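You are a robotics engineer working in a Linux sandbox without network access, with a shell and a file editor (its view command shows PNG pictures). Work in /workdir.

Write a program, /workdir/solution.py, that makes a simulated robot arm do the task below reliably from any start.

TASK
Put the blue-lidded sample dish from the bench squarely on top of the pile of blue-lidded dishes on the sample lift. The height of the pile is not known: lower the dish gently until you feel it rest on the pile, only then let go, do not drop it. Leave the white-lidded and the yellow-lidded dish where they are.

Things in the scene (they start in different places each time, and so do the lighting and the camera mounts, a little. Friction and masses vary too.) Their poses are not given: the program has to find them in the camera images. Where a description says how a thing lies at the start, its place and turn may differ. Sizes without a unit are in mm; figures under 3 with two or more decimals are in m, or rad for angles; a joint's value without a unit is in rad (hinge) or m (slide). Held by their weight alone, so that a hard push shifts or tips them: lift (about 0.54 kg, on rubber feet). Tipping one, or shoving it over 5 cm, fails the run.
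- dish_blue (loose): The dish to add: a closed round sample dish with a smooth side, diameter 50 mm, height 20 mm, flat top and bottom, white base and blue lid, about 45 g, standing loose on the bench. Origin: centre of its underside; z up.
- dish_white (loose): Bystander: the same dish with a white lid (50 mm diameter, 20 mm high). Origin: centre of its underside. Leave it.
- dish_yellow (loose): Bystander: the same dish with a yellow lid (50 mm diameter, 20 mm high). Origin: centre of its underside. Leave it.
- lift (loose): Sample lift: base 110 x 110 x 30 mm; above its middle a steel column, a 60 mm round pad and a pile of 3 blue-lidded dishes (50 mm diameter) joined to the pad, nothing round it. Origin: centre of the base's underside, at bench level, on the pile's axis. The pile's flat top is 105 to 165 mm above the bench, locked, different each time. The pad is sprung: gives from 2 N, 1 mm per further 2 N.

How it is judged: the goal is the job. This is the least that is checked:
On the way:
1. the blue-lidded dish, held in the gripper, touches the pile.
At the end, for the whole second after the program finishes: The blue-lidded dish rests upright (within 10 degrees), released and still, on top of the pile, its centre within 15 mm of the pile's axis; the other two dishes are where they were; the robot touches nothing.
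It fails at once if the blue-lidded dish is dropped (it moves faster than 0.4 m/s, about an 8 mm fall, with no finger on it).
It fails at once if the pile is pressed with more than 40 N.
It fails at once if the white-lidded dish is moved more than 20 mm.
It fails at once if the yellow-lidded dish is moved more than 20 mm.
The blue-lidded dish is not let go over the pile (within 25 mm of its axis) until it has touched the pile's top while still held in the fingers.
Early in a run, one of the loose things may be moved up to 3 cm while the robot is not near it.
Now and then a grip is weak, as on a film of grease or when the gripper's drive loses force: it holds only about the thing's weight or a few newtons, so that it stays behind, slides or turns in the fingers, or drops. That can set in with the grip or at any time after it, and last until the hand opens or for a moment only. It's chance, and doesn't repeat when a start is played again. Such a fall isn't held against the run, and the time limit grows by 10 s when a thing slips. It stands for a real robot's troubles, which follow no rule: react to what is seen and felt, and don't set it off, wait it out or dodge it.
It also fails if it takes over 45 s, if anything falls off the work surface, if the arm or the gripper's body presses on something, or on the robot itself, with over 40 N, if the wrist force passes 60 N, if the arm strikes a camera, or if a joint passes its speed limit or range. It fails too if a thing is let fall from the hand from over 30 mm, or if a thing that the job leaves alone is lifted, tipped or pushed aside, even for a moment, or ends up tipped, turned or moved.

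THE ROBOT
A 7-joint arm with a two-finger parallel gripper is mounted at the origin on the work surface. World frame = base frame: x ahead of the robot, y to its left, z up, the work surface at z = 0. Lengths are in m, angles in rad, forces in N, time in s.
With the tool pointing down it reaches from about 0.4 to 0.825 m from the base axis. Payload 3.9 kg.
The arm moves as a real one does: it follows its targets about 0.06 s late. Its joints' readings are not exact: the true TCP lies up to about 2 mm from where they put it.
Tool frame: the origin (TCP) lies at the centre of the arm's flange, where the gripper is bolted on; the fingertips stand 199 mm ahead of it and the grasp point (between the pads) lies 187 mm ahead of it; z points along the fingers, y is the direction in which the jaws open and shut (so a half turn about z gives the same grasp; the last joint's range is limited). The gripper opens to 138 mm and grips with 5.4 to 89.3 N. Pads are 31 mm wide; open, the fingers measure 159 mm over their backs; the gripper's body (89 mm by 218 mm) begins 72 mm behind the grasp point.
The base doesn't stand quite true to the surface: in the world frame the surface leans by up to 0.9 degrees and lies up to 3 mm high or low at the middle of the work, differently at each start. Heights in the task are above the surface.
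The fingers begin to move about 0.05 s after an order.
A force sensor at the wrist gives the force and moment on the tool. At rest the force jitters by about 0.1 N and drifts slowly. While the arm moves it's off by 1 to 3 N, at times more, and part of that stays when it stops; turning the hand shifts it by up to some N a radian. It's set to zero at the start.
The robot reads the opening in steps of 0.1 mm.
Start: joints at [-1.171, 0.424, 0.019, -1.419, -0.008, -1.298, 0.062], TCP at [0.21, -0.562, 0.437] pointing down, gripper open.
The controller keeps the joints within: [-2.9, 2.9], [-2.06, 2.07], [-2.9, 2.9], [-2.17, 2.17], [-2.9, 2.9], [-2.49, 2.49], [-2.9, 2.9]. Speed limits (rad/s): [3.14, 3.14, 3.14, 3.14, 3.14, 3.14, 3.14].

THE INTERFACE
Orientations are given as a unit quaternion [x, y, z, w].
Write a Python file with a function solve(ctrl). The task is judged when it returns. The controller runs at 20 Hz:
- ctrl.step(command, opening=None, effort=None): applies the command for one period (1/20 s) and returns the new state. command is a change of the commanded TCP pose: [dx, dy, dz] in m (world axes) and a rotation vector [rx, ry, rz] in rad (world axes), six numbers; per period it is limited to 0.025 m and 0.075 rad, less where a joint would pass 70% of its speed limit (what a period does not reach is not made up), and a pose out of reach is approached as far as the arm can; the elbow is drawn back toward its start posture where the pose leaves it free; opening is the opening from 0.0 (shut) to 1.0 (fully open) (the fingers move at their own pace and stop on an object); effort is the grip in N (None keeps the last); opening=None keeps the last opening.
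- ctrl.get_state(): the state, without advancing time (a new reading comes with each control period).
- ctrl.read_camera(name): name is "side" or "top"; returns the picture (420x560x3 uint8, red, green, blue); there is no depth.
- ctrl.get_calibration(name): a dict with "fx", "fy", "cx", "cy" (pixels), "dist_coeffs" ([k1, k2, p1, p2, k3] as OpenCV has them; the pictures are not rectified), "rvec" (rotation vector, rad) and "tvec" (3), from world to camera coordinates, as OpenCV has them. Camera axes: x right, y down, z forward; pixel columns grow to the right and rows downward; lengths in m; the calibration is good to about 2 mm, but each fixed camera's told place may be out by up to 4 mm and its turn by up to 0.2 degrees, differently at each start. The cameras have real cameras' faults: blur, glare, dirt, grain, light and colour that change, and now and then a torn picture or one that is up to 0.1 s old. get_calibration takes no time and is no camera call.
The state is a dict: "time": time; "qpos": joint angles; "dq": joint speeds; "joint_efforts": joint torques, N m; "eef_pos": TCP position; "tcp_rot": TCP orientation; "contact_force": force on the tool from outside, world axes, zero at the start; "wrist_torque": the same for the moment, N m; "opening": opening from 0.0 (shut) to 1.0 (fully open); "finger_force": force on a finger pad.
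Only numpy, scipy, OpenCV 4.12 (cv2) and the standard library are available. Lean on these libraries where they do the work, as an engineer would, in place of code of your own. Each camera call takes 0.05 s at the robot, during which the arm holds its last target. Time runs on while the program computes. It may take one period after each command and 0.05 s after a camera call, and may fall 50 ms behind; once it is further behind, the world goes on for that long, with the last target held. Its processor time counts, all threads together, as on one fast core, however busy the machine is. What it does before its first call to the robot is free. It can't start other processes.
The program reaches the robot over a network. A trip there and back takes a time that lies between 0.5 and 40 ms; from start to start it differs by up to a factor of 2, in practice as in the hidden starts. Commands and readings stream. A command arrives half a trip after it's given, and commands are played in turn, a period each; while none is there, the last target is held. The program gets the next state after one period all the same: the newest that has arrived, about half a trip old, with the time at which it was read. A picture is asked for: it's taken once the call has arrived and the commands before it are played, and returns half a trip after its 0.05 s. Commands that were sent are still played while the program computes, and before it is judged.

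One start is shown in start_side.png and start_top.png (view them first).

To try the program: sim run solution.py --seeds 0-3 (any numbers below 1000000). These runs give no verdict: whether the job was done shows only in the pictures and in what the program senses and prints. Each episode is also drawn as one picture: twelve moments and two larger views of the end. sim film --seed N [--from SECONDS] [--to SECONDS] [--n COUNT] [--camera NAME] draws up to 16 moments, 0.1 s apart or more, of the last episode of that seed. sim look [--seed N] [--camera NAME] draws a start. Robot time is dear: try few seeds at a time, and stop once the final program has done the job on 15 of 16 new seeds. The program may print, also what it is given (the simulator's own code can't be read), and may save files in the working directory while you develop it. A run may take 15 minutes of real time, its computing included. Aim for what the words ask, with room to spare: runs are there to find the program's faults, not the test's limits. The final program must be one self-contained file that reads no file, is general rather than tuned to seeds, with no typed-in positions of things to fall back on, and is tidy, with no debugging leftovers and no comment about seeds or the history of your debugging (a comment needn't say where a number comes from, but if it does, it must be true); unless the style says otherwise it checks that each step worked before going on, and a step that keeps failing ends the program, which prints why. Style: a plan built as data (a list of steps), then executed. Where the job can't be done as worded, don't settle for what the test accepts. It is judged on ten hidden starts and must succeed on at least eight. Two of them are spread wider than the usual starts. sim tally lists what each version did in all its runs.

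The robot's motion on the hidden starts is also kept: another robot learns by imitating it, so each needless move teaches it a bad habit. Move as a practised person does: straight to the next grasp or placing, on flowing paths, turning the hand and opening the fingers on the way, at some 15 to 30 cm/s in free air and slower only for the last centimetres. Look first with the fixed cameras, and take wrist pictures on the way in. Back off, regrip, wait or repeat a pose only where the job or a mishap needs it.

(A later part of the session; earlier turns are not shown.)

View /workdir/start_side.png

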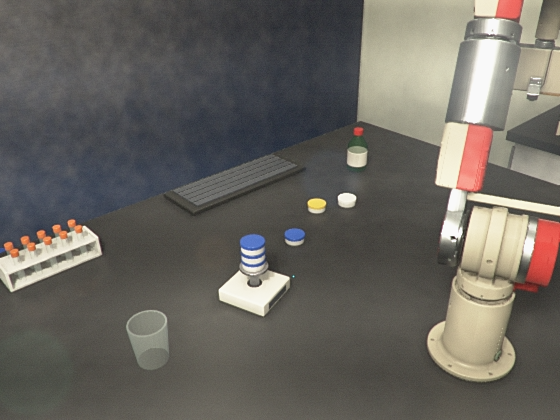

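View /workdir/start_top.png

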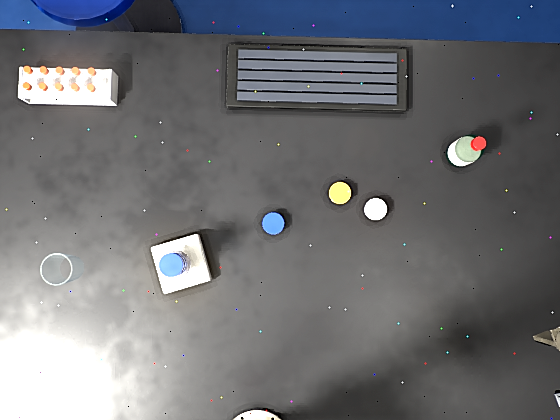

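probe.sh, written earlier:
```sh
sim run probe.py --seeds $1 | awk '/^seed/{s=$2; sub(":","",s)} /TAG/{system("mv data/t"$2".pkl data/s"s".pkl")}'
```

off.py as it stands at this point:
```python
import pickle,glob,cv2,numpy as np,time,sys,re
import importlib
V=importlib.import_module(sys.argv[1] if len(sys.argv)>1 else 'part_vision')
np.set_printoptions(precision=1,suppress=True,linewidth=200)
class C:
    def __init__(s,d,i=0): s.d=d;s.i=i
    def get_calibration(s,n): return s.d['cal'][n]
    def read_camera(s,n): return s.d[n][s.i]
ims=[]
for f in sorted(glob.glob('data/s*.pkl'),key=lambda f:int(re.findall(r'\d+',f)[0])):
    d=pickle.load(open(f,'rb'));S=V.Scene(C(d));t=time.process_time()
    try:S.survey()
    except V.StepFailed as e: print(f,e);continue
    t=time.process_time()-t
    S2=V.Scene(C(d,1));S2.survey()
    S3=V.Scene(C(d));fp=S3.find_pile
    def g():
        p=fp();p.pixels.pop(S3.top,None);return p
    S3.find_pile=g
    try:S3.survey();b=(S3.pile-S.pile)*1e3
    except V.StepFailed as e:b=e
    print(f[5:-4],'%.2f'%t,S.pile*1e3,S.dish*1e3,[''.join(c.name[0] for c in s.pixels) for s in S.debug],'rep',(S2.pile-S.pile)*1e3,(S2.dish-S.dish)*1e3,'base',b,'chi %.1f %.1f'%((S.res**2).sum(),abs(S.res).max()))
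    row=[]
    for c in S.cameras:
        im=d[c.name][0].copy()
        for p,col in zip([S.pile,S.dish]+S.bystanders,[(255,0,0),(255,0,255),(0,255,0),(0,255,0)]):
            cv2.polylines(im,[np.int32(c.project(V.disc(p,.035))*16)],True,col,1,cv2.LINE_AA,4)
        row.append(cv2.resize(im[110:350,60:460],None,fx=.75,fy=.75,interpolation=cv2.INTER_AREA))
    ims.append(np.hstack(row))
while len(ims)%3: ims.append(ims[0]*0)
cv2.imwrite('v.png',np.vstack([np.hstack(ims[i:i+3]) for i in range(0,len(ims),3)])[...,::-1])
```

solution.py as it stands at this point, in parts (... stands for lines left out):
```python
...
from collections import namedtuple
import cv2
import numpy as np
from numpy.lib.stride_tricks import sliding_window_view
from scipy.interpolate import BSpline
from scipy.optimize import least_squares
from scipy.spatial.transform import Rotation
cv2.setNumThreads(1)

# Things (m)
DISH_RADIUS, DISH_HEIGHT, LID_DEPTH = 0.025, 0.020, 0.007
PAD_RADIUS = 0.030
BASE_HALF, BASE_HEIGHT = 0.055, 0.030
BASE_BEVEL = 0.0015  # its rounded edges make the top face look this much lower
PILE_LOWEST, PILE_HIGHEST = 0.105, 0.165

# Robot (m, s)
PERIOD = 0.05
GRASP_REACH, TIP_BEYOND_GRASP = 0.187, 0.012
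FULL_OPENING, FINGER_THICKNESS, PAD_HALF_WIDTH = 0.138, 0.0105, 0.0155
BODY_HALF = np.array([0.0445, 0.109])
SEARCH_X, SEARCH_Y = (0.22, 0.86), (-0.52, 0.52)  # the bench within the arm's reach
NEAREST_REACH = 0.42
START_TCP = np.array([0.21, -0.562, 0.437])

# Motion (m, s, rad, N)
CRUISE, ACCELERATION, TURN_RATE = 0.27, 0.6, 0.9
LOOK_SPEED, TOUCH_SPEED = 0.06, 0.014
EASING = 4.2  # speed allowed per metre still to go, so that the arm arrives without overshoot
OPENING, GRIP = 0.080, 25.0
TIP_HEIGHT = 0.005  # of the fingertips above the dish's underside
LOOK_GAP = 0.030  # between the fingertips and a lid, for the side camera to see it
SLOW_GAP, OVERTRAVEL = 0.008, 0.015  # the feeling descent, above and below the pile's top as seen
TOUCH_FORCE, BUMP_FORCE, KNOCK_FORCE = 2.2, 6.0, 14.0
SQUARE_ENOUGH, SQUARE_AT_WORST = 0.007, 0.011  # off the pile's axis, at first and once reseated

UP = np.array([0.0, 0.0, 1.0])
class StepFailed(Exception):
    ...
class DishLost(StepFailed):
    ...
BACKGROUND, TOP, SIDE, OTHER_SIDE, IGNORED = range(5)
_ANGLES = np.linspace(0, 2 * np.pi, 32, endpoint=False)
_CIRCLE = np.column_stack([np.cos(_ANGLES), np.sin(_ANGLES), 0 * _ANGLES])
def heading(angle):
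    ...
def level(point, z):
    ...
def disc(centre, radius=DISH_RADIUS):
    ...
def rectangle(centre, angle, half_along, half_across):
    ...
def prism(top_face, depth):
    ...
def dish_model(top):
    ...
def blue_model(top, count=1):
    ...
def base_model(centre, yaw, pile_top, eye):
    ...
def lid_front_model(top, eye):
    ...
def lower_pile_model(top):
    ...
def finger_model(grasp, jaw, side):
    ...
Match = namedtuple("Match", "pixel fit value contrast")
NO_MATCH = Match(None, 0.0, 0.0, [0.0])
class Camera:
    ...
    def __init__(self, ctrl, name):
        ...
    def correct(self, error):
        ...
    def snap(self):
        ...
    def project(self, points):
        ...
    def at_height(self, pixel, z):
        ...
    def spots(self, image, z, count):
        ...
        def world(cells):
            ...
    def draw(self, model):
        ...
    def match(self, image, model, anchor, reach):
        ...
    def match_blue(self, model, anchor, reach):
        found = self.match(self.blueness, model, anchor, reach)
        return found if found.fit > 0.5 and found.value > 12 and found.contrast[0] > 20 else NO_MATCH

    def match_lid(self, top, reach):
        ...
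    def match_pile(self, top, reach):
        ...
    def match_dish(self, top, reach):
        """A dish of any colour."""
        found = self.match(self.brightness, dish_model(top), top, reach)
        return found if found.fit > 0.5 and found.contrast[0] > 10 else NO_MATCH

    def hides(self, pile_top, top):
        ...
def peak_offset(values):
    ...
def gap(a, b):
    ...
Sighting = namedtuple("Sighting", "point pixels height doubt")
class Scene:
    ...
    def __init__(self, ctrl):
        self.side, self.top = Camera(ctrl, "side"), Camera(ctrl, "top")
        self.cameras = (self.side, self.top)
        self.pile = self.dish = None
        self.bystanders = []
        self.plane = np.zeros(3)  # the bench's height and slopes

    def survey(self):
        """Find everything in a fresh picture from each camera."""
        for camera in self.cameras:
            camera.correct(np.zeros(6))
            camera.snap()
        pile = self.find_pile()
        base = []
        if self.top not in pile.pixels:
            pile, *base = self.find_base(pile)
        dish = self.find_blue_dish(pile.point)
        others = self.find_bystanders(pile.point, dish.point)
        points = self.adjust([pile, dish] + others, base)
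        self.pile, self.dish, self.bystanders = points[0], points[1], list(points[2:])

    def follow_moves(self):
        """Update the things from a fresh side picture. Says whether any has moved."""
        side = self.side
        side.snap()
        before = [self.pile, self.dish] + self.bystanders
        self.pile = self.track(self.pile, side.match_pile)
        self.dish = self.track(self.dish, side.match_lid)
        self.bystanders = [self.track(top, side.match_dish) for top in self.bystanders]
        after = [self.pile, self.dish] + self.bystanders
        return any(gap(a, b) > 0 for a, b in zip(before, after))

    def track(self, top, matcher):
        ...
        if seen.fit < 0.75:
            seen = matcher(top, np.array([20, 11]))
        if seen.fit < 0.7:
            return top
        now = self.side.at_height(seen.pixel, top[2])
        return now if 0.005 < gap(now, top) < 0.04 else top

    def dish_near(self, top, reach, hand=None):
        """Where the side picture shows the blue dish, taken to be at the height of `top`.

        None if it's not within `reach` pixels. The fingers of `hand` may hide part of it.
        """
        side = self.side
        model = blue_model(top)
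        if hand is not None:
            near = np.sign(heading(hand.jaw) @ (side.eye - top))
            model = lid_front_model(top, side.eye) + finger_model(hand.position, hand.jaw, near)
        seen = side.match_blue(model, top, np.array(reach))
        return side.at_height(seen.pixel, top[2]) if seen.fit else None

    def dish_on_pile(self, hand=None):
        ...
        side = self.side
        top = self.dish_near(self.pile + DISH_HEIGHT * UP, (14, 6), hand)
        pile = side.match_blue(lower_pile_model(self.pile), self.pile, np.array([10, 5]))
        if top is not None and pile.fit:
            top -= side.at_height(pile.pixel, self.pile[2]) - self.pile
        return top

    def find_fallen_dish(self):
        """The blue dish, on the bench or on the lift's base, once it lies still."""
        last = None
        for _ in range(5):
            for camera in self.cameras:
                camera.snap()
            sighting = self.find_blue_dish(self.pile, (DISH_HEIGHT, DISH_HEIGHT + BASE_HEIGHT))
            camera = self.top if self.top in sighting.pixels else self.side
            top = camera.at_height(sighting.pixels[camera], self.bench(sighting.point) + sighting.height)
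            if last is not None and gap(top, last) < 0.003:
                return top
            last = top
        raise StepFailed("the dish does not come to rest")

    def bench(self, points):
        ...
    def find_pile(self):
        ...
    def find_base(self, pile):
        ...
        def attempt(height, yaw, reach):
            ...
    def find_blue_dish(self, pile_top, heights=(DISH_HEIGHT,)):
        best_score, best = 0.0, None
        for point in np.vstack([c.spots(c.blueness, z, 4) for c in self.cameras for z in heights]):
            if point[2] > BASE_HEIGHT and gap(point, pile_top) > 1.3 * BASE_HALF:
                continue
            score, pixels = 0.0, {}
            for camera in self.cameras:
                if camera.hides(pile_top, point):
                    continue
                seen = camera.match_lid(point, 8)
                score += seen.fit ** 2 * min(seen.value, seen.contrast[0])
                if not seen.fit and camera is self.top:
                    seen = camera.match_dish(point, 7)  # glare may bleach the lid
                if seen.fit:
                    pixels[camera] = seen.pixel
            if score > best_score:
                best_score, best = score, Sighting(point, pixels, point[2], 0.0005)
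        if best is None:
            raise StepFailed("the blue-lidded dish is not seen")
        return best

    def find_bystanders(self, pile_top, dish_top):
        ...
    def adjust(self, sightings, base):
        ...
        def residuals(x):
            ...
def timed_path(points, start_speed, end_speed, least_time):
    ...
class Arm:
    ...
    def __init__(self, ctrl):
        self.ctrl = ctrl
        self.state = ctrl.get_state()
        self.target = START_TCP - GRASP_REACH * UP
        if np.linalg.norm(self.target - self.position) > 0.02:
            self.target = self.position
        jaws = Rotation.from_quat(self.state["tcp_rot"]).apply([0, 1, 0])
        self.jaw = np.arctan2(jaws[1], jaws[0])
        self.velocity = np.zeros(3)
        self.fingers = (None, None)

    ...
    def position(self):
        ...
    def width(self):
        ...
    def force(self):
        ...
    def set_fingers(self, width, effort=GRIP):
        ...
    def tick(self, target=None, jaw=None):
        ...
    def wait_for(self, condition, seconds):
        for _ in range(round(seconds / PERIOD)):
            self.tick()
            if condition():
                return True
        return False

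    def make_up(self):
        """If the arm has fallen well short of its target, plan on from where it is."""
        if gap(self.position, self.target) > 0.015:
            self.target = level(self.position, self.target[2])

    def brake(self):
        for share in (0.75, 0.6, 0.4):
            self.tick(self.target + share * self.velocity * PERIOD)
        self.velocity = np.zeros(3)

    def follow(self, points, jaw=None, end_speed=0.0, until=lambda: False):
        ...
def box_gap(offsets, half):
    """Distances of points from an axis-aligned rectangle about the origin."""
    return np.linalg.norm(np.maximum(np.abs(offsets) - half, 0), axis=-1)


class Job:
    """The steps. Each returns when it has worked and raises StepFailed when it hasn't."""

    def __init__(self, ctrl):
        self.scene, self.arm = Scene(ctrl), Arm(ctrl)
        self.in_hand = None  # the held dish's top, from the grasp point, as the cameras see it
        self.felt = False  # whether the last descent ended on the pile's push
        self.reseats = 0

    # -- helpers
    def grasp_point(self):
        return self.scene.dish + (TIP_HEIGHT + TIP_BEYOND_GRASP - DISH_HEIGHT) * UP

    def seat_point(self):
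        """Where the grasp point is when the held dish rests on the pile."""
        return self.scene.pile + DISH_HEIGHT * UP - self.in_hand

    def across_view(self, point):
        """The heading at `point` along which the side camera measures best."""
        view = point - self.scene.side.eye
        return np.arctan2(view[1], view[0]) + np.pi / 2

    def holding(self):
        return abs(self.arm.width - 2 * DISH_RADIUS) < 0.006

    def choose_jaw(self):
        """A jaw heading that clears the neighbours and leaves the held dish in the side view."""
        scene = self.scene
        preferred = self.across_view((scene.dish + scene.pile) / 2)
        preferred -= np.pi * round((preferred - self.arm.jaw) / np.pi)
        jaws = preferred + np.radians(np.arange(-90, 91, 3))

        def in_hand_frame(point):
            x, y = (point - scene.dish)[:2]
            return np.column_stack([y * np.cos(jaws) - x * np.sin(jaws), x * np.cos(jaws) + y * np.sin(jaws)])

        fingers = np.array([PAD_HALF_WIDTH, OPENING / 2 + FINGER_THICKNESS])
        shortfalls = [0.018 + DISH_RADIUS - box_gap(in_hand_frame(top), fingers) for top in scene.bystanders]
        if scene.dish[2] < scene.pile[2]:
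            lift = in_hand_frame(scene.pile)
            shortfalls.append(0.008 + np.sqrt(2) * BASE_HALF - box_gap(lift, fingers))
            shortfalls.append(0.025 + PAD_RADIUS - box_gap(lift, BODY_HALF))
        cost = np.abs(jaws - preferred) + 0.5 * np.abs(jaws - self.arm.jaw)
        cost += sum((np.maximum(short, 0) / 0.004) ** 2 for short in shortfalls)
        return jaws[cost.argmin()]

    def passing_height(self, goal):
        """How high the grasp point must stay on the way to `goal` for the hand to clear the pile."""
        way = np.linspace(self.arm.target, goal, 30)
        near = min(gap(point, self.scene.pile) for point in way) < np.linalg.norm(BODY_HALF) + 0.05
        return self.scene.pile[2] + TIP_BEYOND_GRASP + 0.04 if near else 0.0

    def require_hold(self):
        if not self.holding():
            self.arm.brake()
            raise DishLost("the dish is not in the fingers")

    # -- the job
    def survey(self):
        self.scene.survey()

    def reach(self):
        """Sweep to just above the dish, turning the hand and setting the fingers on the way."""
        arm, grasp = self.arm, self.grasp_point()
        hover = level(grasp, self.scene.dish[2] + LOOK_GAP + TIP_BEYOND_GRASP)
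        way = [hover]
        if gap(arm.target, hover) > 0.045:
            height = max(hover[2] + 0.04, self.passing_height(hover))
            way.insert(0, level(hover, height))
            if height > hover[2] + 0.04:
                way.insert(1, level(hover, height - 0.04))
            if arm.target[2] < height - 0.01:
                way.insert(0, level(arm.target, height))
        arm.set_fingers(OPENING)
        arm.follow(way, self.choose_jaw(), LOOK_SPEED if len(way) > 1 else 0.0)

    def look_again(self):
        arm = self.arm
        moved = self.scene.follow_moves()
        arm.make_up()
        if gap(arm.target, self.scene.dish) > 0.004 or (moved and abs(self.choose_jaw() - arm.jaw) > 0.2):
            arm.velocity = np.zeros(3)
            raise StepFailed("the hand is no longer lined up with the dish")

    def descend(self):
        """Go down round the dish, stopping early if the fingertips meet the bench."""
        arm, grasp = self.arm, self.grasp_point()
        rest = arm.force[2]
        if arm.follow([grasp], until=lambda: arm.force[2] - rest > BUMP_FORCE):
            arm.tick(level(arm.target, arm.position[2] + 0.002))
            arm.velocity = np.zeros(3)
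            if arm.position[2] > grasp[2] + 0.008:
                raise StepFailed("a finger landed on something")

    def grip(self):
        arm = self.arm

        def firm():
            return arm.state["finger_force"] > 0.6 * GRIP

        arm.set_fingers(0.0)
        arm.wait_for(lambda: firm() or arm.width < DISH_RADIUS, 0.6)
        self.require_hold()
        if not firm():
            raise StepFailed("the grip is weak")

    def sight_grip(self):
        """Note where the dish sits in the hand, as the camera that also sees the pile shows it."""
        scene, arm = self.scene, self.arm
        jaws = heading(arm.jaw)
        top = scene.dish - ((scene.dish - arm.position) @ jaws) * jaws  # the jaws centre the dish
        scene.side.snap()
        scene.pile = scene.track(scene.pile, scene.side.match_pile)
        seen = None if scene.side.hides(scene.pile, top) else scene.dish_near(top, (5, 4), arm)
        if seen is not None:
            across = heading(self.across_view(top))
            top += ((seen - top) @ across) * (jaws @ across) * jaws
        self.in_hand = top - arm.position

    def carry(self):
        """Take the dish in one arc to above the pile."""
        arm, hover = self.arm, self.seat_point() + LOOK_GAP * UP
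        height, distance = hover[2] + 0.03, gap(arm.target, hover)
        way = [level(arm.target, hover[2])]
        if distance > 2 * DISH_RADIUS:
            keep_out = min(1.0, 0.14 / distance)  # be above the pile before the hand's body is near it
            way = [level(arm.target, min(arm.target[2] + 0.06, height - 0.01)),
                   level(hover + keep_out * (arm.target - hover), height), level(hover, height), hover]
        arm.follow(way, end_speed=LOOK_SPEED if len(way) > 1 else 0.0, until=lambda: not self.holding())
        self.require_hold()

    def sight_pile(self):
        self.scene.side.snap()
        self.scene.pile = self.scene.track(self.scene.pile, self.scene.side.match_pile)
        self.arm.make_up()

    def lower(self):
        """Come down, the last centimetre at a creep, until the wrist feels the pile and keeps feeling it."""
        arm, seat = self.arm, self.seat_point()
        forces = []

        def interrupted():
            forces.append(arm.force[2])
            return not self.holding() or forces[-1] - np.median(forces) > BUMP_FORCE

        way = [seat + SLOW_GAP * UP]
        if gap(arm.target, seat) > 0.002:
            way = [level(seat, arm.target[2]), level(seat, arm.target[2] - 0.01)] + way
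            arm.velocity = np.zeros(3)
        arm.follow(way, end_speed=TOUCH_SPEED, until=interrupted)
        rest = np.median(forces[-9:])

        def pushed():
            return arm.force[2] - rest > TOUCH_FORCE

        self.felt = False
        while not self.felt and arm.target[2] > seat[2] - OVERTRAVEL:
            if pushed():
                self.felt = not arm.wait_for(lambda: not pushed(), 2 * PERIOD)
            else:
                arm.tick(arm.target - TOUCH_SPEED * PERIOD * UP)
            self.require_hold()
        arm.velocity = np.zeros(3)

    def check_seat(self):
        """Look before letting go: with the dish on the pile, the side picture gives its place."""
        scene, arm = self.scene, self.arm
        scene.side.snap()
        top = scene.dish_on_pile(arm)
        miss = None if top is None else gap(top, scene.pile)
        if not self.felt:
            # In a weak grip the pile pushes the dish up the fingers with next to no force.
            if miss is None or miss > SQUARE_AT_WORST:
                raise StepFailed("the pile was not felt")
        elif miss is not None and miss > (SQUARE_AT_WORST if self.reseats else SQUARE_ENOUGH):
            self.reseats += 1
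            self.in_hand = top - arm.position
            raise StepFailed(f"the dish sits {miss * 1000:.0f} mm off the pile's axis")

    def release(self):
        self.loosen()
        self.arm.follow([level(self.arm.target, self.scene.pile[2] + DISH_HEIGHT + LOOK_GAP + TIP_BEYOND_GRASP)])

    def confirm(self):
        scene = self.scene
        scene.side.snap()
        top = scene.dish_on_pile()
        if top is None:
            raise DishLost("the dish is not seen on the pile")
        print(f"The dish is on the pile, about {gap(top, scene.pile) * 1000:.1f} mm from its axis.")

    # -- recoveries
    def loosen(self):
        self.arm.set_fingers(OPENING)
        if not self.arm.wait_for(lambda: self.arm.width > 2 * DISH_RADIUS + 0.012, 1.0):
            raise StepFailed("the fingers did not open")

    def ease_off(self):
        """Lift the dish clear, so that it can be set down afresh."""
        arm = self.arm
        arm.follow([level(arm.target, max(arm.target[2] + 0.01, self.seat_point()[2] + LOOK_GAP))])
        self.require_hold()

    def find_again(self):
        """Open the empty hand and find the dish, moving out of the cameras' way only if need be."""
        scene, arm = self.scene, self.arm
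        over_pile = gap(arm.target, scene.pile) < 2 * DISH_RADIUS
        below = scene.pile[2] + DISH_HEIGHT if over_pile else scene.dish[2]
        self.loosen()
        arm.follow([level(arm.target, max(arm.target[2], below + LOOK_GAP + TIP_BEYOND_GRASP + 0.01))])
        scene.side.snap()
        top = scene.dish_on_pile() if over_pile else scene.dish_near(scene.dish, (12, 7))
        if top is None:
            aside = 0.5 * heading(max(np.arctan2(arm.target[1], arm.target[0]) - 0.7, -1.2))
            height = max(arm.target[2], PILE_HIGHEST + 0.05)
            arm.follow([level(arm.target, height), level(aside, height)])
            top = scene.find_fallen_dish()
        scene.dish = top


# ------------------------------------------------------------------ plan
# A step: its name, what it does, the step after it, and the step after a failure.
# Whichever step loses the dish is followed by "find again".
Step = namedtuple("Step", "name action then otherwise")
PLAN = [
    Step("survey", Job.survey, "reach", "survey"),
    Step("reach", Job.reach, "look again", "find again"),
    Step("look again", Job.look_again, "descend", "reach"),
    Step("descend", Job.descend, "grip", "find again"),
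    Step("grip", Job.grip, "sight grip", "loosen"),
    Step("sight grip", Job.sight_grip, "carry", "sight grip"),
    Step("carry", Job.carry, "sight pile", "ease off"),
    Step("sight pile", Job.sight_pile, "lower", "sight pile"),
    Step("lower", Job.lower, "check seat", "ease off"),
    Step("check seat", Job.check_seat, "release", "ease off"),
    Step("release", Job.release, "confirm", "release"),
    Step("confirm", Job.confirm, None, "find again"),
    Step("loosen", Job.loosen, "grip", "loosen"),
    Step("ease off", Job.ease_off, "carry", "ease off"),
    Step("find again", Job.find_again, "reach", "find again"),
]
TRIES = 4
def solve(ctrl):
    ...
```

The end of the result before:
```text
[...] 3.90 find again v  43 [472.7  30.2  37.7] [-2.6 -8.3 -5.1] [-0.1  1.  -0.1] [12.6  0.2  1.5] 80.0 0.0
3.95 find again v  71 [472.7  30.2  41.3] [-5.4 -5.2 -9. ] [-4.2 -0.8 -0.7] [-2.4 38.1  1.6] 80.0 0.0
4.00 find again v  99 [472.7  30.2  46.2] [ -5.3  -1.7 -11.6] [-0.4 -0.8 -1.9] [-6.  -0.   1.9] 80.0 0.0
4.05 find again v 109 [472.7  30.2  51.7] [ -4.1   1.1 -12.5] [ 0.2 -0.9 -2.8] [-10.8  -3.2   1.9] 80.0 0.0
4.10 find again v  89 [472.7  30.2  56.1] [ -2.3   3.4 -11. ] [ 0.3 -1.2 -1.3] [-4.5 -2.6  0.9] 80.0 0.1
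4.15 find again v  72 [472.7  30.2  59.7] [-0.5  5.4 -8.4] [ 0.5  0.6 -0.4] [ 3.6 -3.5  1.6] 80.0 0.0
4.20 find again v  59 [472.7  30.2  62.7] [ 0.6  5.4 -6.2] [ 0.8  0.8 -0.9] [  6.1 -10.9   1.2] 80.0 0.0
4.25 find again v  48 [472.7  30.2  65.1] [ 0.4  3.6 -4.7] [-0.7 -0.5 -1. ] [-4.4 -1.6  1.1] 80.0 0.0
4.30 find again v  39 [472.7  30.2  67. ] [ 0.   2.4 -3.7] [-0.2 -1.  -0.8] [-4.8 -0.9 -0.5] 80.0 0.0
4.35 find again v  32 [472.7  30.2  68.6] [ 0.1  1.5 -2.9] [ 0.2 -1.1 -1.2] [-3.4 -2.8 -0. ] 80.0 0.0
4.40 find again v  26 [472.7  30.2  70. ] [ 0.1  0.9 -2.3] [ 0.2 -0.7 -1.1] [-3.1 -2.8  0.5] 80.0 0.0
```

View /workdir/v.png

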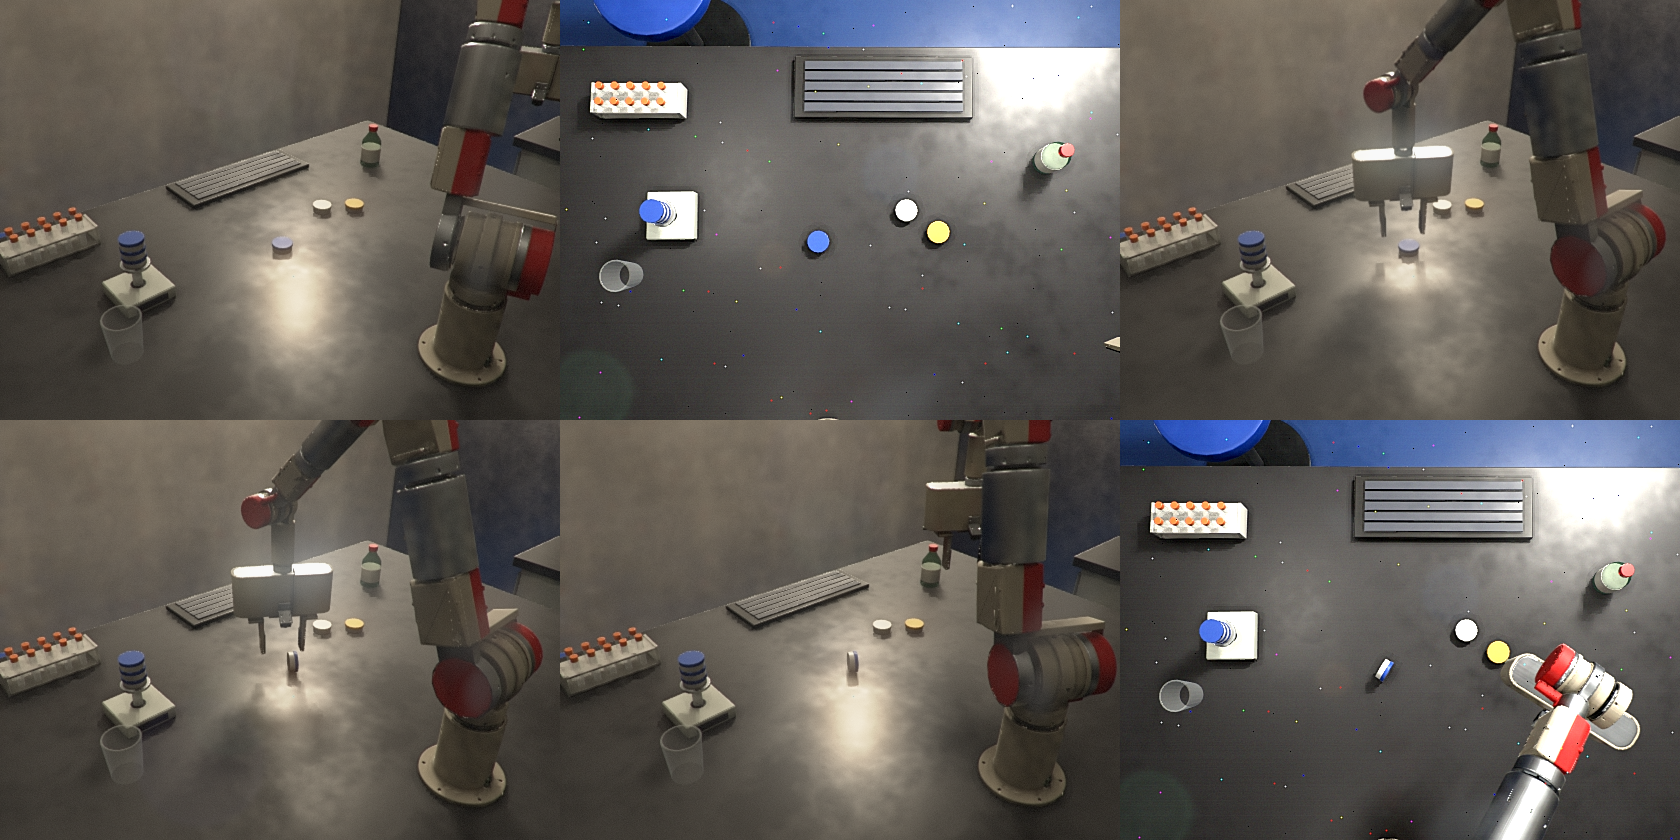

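```bash
cd /workdir; python3 - <<'E'
s=open('solution.py').read()
def rep(a,b):
    global s
    assert a in s,a
    s=s.replace(a,b)
def between(a,b,new):
    global s
    i=s.index(a);j=s.index(b,i);s=s[:i]+new+s[j:]
rep("found.fit > 0.5 and found.value > 12 and found.contrast[0] > 20","found.fit > 0.5 and found.contrast[0] > 12")
rep("found.contrast[0] > 10 else","max(np.abs(found.contrast)) > 15 else")
rep("score += seen.fit ** 2 * min(seen.value, seen.contrast[0])","score += seen.fit ** 2 * np.clip(seen.value, 0, seen.contrast[0])")
rep("best_score, best = 0.0, None","best_score, best = 5.0, None")
rep("OPENING, GRIP = 0.080","OPENING, GRIP = 0.084")
between("    def follow_moves","    def dish_near",'''    def track(self, camera, top, matcher):
        """Where the camera's picture shows the thing last seen at `top`, or None."""
        if camera.hides(self.pile, top):
            return None
        seen = matcher(top, 3)
        if seen.fit < 0.75:
            around = camera.project(disc(top, FARTHEST_MOVE)) - camera.project(top)
            seen = matcher(top, np.ceil(around.max(0)).astype(int))
        if seen.fit < 0.62:
            return None
        now = camera.at_height(seen.pixel, top[2])
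        if gap(now, top) > FARTHEST_MOVE or camera.hides(self.pile, now):
            return None
        return now if gap(now, top) > LEAST_MOVE else top

    def track_pile(self):
        now = self.track(self.side, self.pile, self.side.match_pile)
        if now is not None:
            self.pile = now
        return now is not None

    def track_bystanders(self, camera):
        found = [self.track(camera, top, camera.match_dish) for top in self.bystanders]
        self.bystanders = [top if now is None else now for top, now in zip(self.bystanders, found)]

    def track_dish(self):
        now = self.track(self.side, self.dish, self.side.match_lid)
        self.dish_in_side_view = now is not None
        if now is not None:
            self.dish = now

''')
rep("PILE_LOWEST, PILE_HIGHEST = 0.105, 0.165\n","PILE_LOWEST, PILE_HIGHEST = 0.105, 0.165\nLEAST_MOVE, FARTHEST_MOVE = 0.005, 0.040  # the shifts of a thing that are looked for\n")
rep("        self.bystanders = []\n","        self.bystanders = []\n        self.dish_in_side_view = False\n")
rep("list(points[2:])\n","list(points[2:])\n        self.dish_in_side_view = self.side in dish.pixels\n")
rep("scene.pile = scene.track(scene.pile, scene.side.match_pile)","scene.track_pile()")
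rep("""        self.scene.side.snap()
        self.scene.pile = self.scene.track(self.scene.pile, self.scene.side.match_pile)
""",'''        """Take up a late shift of the lift. If the pile isn't made out, the seat check is still to come."""
        for _ in range(3):
            self.scene.side.snap()
            if self.scene.track_pile():
                break
''')
rep("find_fallen_dish","find_dish_at_rest")
rep('''            if last is not None and gap(top, last) < 0.003:
                return top
            last = top
''','''            if gap(top, last) < LEAST_MOVE:
                return top
            last = top
''')
rep("        last = None\n        for _ in range(5):","        last = self.dish\n        for _ in range(6):")
between("    def look_again","    def descend",'''    def look_again(self):
        """Things may have been moved, so don't go down before the dish is seen under the hand."""
        scene, arm = self.scene, self.arm
        scene.side.snap()
        scene.track_pile()
        scene.track_dish()
        scene.track_bystanders(scene.side)
        arm.make_up()
        if not (scene.dish_in_side_view or self.seen_from_above):
            raise StepFailed("the dish is not seen from the side")
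        if gap(arm.target, scene.dish) > 0.004 or abs(self.choose_jaw() - arm.jaw) > 0.2:
            raise StepFailed("things have moved")

''')
rep('''    def reach(self):''','''    def look_from_above(self):
        """Only if the side camera can't show the dish: check on it with the hand close beside it."""
        if not (self.scene.dish_in_side_view or self.seen_from_above):
            self.find_from_beside(self.scene.dish)

    def reach(self):''')
rep('''    def require_hold(self):''','''    def find_from_beside(self, place):
        """Hold the arm out of the top camera's view of `place`, and find the dish."""
        scene, arm = self.scene, self.arm
        height = PILE_HIGHEST + 0.05
        way = [level(0.5 * heading(np.arctan2(place[1], place[0]) - 0.55), height)]
        if arm.target[2] < height - 0.01:
            way.insert(0, level(arm.target, height))
        if gap(arm.target, way[-1]) > 0.01:
            arm.follow(way, self.choose_jaw())
        scene.dish = scene.find_dish_at_rest()
        scene.track_bystanders(scene.top)
        self.seen_from_above = True

    def require_hold(self):''')
between("        if top is None:\n            aside","\n\n# ------------------------------------------------------------------ plan",'''        if top is None or scene.side.hides(scene.pile, top):
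            self.find_from_beside(self.lost_at)
        else:
            scene.dish = top
''')
rep("        if not self.holding():\n            self.arm.brake()","        if not self.holding():\n            self.lost_at = self.arm.position\n            self.arm.brake()")
rep("self.find_from_beside(self.lost_at)","self.find_from_beside(scene.dish if self.lost_at is None else self.lost_at)")
rep("        self.reseats = 0\n","        self.reseats = 0\n        self.seen_from_above = False\n        self.lost_at = None\n")
rep('''    Step("survey", Job.survey, "reach", "survey"),
''','''    Step("survey", Job.survey, "look from above", "survey"),
    Step("look from above", Job.look_from_above, "reach", "look from above"),
''')
rep('''"descend", "reach"),''','''"descend", "look from above"),''')
rep('''            way.insert(0, level(arm.target, height))
        arm.set_fingers(OPENING)''','''            way.insert(0, level(arm.target, height))
        arm.set_fingers(OPENING)''')
rep('''    def make_up(self):''','''    def halt(self):
        """Have the next move start from rest."""
        self.velocity = np.zeros(3)

    def make_up(self):''')
i=s.index("    def make_up")
s=s[:i]+s[i:].replace("self.velocity = np.zeros(3)","self.halt()").replace("arm.velocity = np.zeros(3)","arm.halt()")
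rep('''        arm.set_fingers(OPENING)
        arm.follow(way, self.choose''','''        arm.set_fingers(OPENING)
        arm.halt()
        arm.follow(way, self.choose''')
rep('''> 0.01:
            arm.follow(way, self''','''> 0.01:
            arm.halt()
            arm.follow(way, self''')
open('solution.py','w').write(s)
E
sh probe.sh 40-79
cat > off.py <<'E'
import pickle,glob,cv2,numpy as np,time,sys,re
import solution as V
np.set_printoptions(precision=1,suppress=True,linewidth=200)
class C:
    def __init__(s,d,i=0): s.d=d;s.i=i
    def get_calibration(s,n): return s.d['cal'][n]
    def read_camera(s,n): return s.d[n][s.i]
ims=[]
oa=V.Scene.adjust
def adj(s,a,b): s.debug=a+b;return oa(s,a,b)
V.Scene.adjust=adj
for f in sorted(glob.glob('data/s*.pkl'),key=lambda f:int(re.findall(r'\d+',f)[0])):
    d=pickle.load(open(f,'rb'));S=V.Scene(C(d));S2=V.Scene(C(d,1))
    try:S.survey();S2.survey()
    except V.StepFailed as e: print(f,e);continue
    S3=V.Scene(C(d));fp=S3.find_pile
    def g():
        p=fp();p.pixels.pop(S3.top,None);return p
    S3.find_pile=g
    try:S3.survey();b=(S3.pile-S.pile)*1e3
    except V.StepFailed as e:b=e
    sd=S.side;mp=sd.match_pile(S.pile,3);md=sd.match_lid(S.dish,3)
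    e=lambda m,p:'-' if not m.fit else '%.2f c%3.0f e%.1f'%(m.fit,m.contrast[0],V.gap(sd.at_height(m.pixel,p[2]),p)*1e3)
    print(f[5:-4],[''.join(c.name[0] for c in s.pixels) for s in S.debug],'rep %.1f %.1f'%(np.linalg.norm(S2.pile-S.pile)*1e3,np.linalg.norm(S2.dish-S.dish)*1e3),'base',b,'| pile',e(mp,S.pile),'%.0f'%mp.contrast[-1],'| dish',e(md,S.dish),'| by',[e(sd.match_dish(p,3),p)[:4] for p in S.bystanders])
    if int(re.findall(r'\d+',f)[0])<40: continue
    row=[]
    for c in S.cameras:
        im=d[c.name][0].copy()
        for p,col in zip([S.pile,S.dish]+S.bystanders,[(255,0,0),(255,0,255),(0,255,0),(0,255,0)]):
            cv2.polylines(im,[np.int32(c.project(V.disc(p,.038))*16)],True,col,1,cv2.LINE_AA,4)
        row.append(cv2.resize(im[110:350,60:460],None,fx=.62,fy=.62,interpolation=cv2.INTER_AREA))
    t=np.hstack(row);cv2.putText(t,f[5:-4],(3,14),0,.5,(255,255,0));ims.append(t)
while len(ims)%4: ims.append(ims[0]*0)
cv2.imwrite('v.png',np.vstack([np.hstack(ims[i:i+4]) for i in range(0,len(ims),4)])[...,::-1])
E
OMP_NUM_THREADS=1 OPENBLAS_NUM_THREADS=1 python3 off.py
```

View /workdir/v.png

```text
s0 ['st', 'st', 'st', 'st'] rep 0.0 0.0 base [-4.   2.   1.9] | pile 0.96 c115 e0.3 84 | dish 0.97 c117 e1.1 | by ['0.92', '0.92']
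s1 ['st', 'st', 'st', 'st'] rep 0.1 0.0 base [-1.7  0.2  0.9] | pile 0.96 c107 e0.2 74 | dish 0.97 c 95 e0.5 | by ['0.95', '0.94']
s2 ['st', 'st', 'st', 'st'] rep 0.1 0.1 base [-2.1  2.4  2.2] | pile 0.94 c106 e0.3 58 | dish 0.97 c110 e0.9 | by ['0.89', '0.85']
s3 ['st', 'st', 'st', 'st'] rep 0.0 0.0 base [ 1.2 -0.3 -0.3] | pile 0.95 c107 e0.3 49 | dish 0.97 c 99 e0.5 | by ['0.89', '0.86']
s10 ['st', 'st', 'st', 'st'] rep 0.0 0.2 base [-3.3  2.7  2.9] | pile 0.95 c 90 e0.4 54 | dish 0.97 c 85 e1.5 | by ['0.95', '0.95']
s11 ['st', 's', 's', 's'] rep 2.8 2.4 base [2.6 1.7 0.4] | pile 0.96 c131 e0.3 88 | dish 0.97 c100 e0.1 | by ['0.85', '0.82']
s12 ['st', 'st', 'st', 'st'] rep 0.1 0.0 base [-3.2  1.   1.2] | pile 0.97 c 84 e0.3 34 | dish 0.98 c 70 e0.4 | by ['0.96', '0.95']
s13 ['s', 'st', 'st', 'st', 's'] rep 0.1 0.1 base [0. 0. 0.] | pile 0.95 c126 e1.1 60 | dish 0.97 c105 e0.7 | by ['0.92', '0.91']
s14 ['st', 'st', 'st', 't'] rep 1.0 0.5 base [ 2.6 -0.8 -0.4] | pile 0.88 c 37 e0.6 30 | dish 0.97 c 69 e0.7 | by ['0.93', '-']
s15 ['st', 'st', 'st', 'st'] rep 0.0 0.0 base [ 4.  -1.5 -1.6] | pile 0.95 c 79 e0.6 38 | dish 0.95 c 61 e0.7 | by ['0.96', '0.95']
s16 ['st', 'st', 'st', 'st'] rep 0.4 2.0 base [-1.3  0.7  1.1] | pile 0.97 c141 e0.1 51 | dish 0.98 c123 e0.6 | by ['0.87', '0.84']
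s17 ['st', 'st', 'st', 'st'] rep 0.4 0.2 base [ 3.9 -1.9 -1.3] | pile 0.87 c102 e2.0 67 | dish 0.96 c106 e0.5 | by ['0.93', '0.92']
s18 ['s', 'st', 'st', 's', 's'] rep 0.1 0.1 base [0. 0. 0.] | pile 0.96 c140 e0.6 91 | dish 0.97 c131 e0.1 | by ['0.96', '0.90']
s19 ['st', 'st', 'st', 'st'] rep 0.0 0.0 base [ 4.7 -1.7 -2.5] | pile 0.97 c111 e0.1 48 | dish 0.98 c112 e0.6 | by ['0.94', '0.95']
s20 ['st', 'st', 'st', 'st'] rep 0.4 0.3 base [-1.5  0.7  1.1] | pile 0.96 c 91 e0.3 51 | dish 0.98 c114 e0.7 | by ['0.94', '0.92']
s21 ['st', 'st', 'st', 'st'] rep 0.2 0.2 base [-5.1  2.6  3.1] | pile 0.95 c103 e0.2 47 | dish 0.97 c113 e0.6 | by ['0.89', '0.90']
s22 ['st', 'st', 'st', 'st'] rep 1.1 0.4 base [-1.2  1.4  1.6] | pile 0.97 c132 e0.5 57 | dish 0.98 c127 e0.4 | by ['0.94', '0.90']
s23 ['st', 'st', 'st', 'st'] rep 0.1 0.0 base [-1.2 -0.2  0.1] | pile 0.96 c 89 e0.3 45 | dish 0.98 c 83 e1.0 | by ['0.91', '0.89']
s24 ['st', 'st', 'st', 'st'] rep 0.1 0.3 base [ 1.4 -0.8 -0.6] | pile 0.95 c100 e0.2 51 | dish 0.96 c 78 e1.3 | by ['0.92', '0.90']
s25 ['st', 'st', 'st', 'st'] rep 0.1 0.2 base [ 2.9 -1.4 -1.4] | pile 0.77 c 25 e2.1 34 | dish 0.95 c 52 e0.7 | by ['0.91', '0.89']
s26 ['st', 'st', 'st', 'st'] rep 0.0 0.0 base [-2.4  1.3  1.5] | pile 0.97 c140 e0.2 86 | dish 0.98 c130 e1.0 | by ['0.93', '0.92']
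s27 ['st', 'st', 'st', 'st'] rep 0.4 0.3 base [ 2.2 -0.5 -0.6] | pile 0.88 c 46 e0.6 24 | dish 0.97 c106 e1.4 | by ['0.93', '0.94']
s28 ['st', 'st', 'st', 'st'] rep 0.0 0.0 base [ 3.9 -1.9 -3. ] | pile 0.94 c 60 e0.2 28 | dish 0.93 c 38 e0.7 | by ['0.90', '0.87']
s29 ['st', 'st', 'st', 'st'] rep 0.1 0.0 base [-1.9  1.8  1.8] | pile 0.95 c113 e0.4 42 | dish 0.96 c110 e1.0 | by ['0.89', '0.87']
s40 ['st', 'st', 'st', 'st'] rep 0.0 0.0 base [-3.7  4.   4.6] | pile 0.93 c100 e1.2 66 | dish 0.96 c 93 e0.9 | by ['0.93', '0.92']
s41 ['st', 'st', 'st', 'st'] rep 0.5 1.3 base [-4.   0.8  0.7] | pile 0.95 c 71 e0.9 42 | dish 0.98 c102 e0.4 | by ['0.95', '0.94']
s42 ['st', 'st', 'st', 'st'] rep 0.2 0.3 base [ 4.3 -1.4 -2.1] | pile 0.73 c 34 e0.4 30 | dish 0.95 c 72 e0.7 | by ['0.91', '0.83']
s43 ['st', 'st', 'st', 'st'] rep 0.7 0.7 base [ 0.3 -0.   0.6] | pile 0.96 c133 e0.6 83 | dish 0.97 c125 e0.8 | by ['0.94', '0.95']
s44 ['st', 'st', 'st', 'st'] rep 0.0 0.0 base [ 1.9 -1.1 -0. ] | pile 0.94 c114 e0.8 64 | dish 0.97 c117 e1.9 | by ['0.84', '0.83']
s45 ['s', 'st', 'st', 'st', 's'] rep 1.0 0.8 base [0. 0. 0.] | pile 0.90 c113 e1.8 87 | dish 0.97 c128 e1.0 | by ['0.94', '0.93']
s46 ['st', 'st', 'st', 'st'] rep 0.2 0.0 base [-2.7  2.   2.5] | pile 0.96 c144 e0.7 89 | dish 0.97 c117 e0.2 | by ['0.91', '0.91']
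s47 ['st', 'st', 'st', 'st'] rep 0.0 0.0 base [-6.9  2.9  3.1] | pile 0.97 c129 e0.4 63 | dish 0.98 c136 e0.4 | by ['0.85', '0.85']
s48 ['st', 'st', 'st', 'st'] rep 0.1 0.0 base [-2.1  1.5  2.3] | pile 0.94 c107 e0.9 56 | dish 0.97 c 91 e0.6 | by ['0.88', '0.89']
s49 ['st', 'st', 'st', 'st'] rep 0.1 0.1 base [ 4.  -2.3 -3.3] | pile 0.97 c125 e0.3 57 | dish 0.98 c118 e0.4 | by ['0.89', '0.83']
s50 ['st', 'st', 'st', 'st'] rep 0.1 0.4 base [-0.3 -0.1  0.3] | pile 0.95 c 96 e0.2 43 | dish 0.98 c 90 e0.5 | by ['0.97', '0.95']
s51 ['st', 'st', 'st', 'st'] rep 0.0 0.0 base [-4.5  1.7  2.1] | pile 0.96 c139 e0.3 103 | dish 0.97 c129 e1.5 | by ['0.94', '0.93']
s52 ['st', 'st', 'st', 'st'] rep 0.0 0.0 base [ 2.3 -0.4 -0.2] | pile 0.95 c 93 e0.7 41 | dish 0.98 c100 e0.7 | by ['0.95', '0.96']
s53 ['st', 'st', 'st', 'st'] rep 0.0 0.0 base [ 1.1 -0.4  0.1] | pile 0.94 c 79 e1.2 38 | dish 0.96 c 67 e0.2 | by ['0.97', '0.97']
s54 ['s', 's', 'st', 'st', 's'] rep 0.1 0.1 base [0. 0. 0.] | pile 0.93 c136 e1.9 82 | dish 0.98 c133 e0.4 | by ['0.93', '0.93']
s55 ['st', 'st', 'st', 'st'] rep 0.5 0.2 base [-2.4  0.9  1.3] | pile 0.97 c124 e0.2 81 | dish 0.97 c122 e0.8 | by ['0.93', '0.93']
s56 ['s', 's', 's', 's', 's'] rep 0.1 0.1 base [0. 0. 0.] | pile 0.95 c132 e1.7 81 | dish 0.96 c134 e0.1 | by ['0.93', '0.78']
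s57 ['st', 'st', 'st', 'st'] rep 0.0 0.0 base [ 2.  -0.3 -0.4] | pile 0.96 c121 e0.4 76 | dish 0.96 c110 e1.2 | by ['0.94', '0.94']
s58 ['st', 'st', 'st', 'st'] rep 0.2 0.1 base [-1.7  0.9  1.1] | pile 0.93 c 90 e1.3 44 | dish 0.94 c 56 e0.1 | by ['0.92', '0.94']
s59 ['st', 'st', 'st', 'st'] rep 0.0 0.0 base [-3.5  1.7  2.8] | pile 0.97 c143 e0.2 68 | dish 0.98 c143 e0.6 | by ['0.85', '0.85']
s60 ['st', 'st', 'st', 'st'] rep 0.1 0.0 base [ 1.1 -0.7 -0.7] | pile 0.97 c103 e0.1 43 | dish 0.98 c103 e0.1 | by ['0.96', '0.94']
s61 ['st', 'st', 'st', 'st'] rep 0.1 0.0 base [-2.8  1.5  2. ] | pile 0.97 c119 e0.0 45 | dish 0.98 c129 e0.1 | by ['0.91', '0.92']
s62 ['st', 'st', 'st', 'st'] rep 0.0 0.2 base [-10.6   5.3   5.9] | pile 0.97 c147 e0.3 99 | dish 0.97 c142 e1.1 | by ['0.96', '0.91']
s63 ['st', 'st', 'st', 'st'] rep 0.5 0.3 base [-0.6  0.   0.6] | pile 0.96 c145 e0.2 62 | dish 0.97 c123 e0.7 | by ['0.82', '0.80']
s64 ['s', 'st', 'st', 'st', 's'] rep 0.2 0.0 base [0. 0. 0.] | pile 0.95 c140 e1.0 89 | dish 0.98 c140 e0.3 | by ['0.94', '0.93']
s65 ['st', 'st', 'st', 'st'] rep 0.1 0.3 base [-0.8 -0.1  0.1] | pile 0.97 c102 e0.2 47 | dish 0.98 c 91 e1.0 | by ['0.96', '0.94']
s66 ['st', 'st', 'st', 'st'] rep 0.0 0.0 base [ 2.9 -0.6 -1.3] | pile 0.97 c151 e0.2 100 | dish 0.97 c127 e1.1 | by ['0.88', '0.86']
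s67 ['st', 'st', 'st', 'st'] rep 0.2 0.1 base [-2.1  2.   1.7] | pile 0.95 c129 e0.2 82 | dish 0.96 c129 e1.3 | by ['0.92', '0.83']
s68 ['st', 'st', 'st', 't'] rep 0.2 0.3 base [-2.8  2.8  2.8] | pile 0.87 c142 e0.5 60 | dish 0.96 c134 e0.7 | by ['0.57', '0.73']
s69 ['st', 'st', 'st', 'st'] rep 0.1 0.1 base [ 4.1 -2.5 -2.8] | pile 0.95 c 77 e0.1 37 | dish 0.98 c 80 e0.8 | by ['0.91', '0.90']
s70 ['st', 'st', 'st', 'st'] rep 0.1 0.0 base [ 4.4 -2.5 -3.3] | pile 0.96 c117 e0.2 46 | dish 0.98 c119 e0.3 | by ['0.93', '0.95']
s71 ['s', 'st', 'st', 'st', 's'] rep 0.0 0.1 base [0. 0. 0.] | pile 0.94 c104 e1.0 41 | dish 0.97 c 86 e0.2 | by ['0.93', '0.90']
s72 ['s', 'st', 'st', 'st', 's'] rep 0.2 0.1 base [0. 0. 0.] | pile 0.96 c119 e0.1 58 | dish 0.96 c106 e0.1 | by ['0.92', '0.89']
s73 ['st', 'st', 'st', 'st'] rep 0.2 0.1 base [ 5.6 -3.5 -3.5] | pile 0.92 c 52 e0.1 34 | dish 0.87 c 38 e0.6 | by ['0.86', '0.86']
s74 ['s', 'st', 'st', 'st', 's'] rep 0.1 0.2 base [0. 0. 0.] | pile 0.94 c119 e1.7 72 | dish 0.97 c121 e0.3 | by ['0.83', '0.81']
s75 ['st', 'st', 'st', 'st'] rep 0.0 0.0 base [ 4.6 -1.4 -1.7] | pile 0.90 c 49 e0.4 41 | dish 0.98 c104 e0.2 | by ['0.94', '0.93']
s76 ['st', 'st', 'st', 'st'] rep 0.4 0.5 base [ 1.4 -0.9 -1. ] | pile 0.95 c 98 e1.3 42 | dish 0.98 c 95 e0.6 | by ['0.96', '0.96']
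s77 ['st', 'st', 'st', 'st'] rep 6.9 0.7 base [-4.6  3.5  3.8] | pile 0.96 c135 e0.7 72 | dish 0.97 c125 e1.0 | by ['0.92', '0.91']
s78 ['s', 'st', 'st', 'st', 's'] rep 0.0 0.0 base [0. 0. 0.] | pile 0.93 c128 e1.6 79 | dish 0.97 c132 e1.7 | by ['0.90', '0.89']
s79 ['st', 'st', 'st', 'st'] rep 0.1 0.1 base [ 2.5 -1.8 -2. ] | pile 0.87 c 42 e1.7 30 | dish 0.96 c 50 e1.2 | by ['0.93', '0.82']
```

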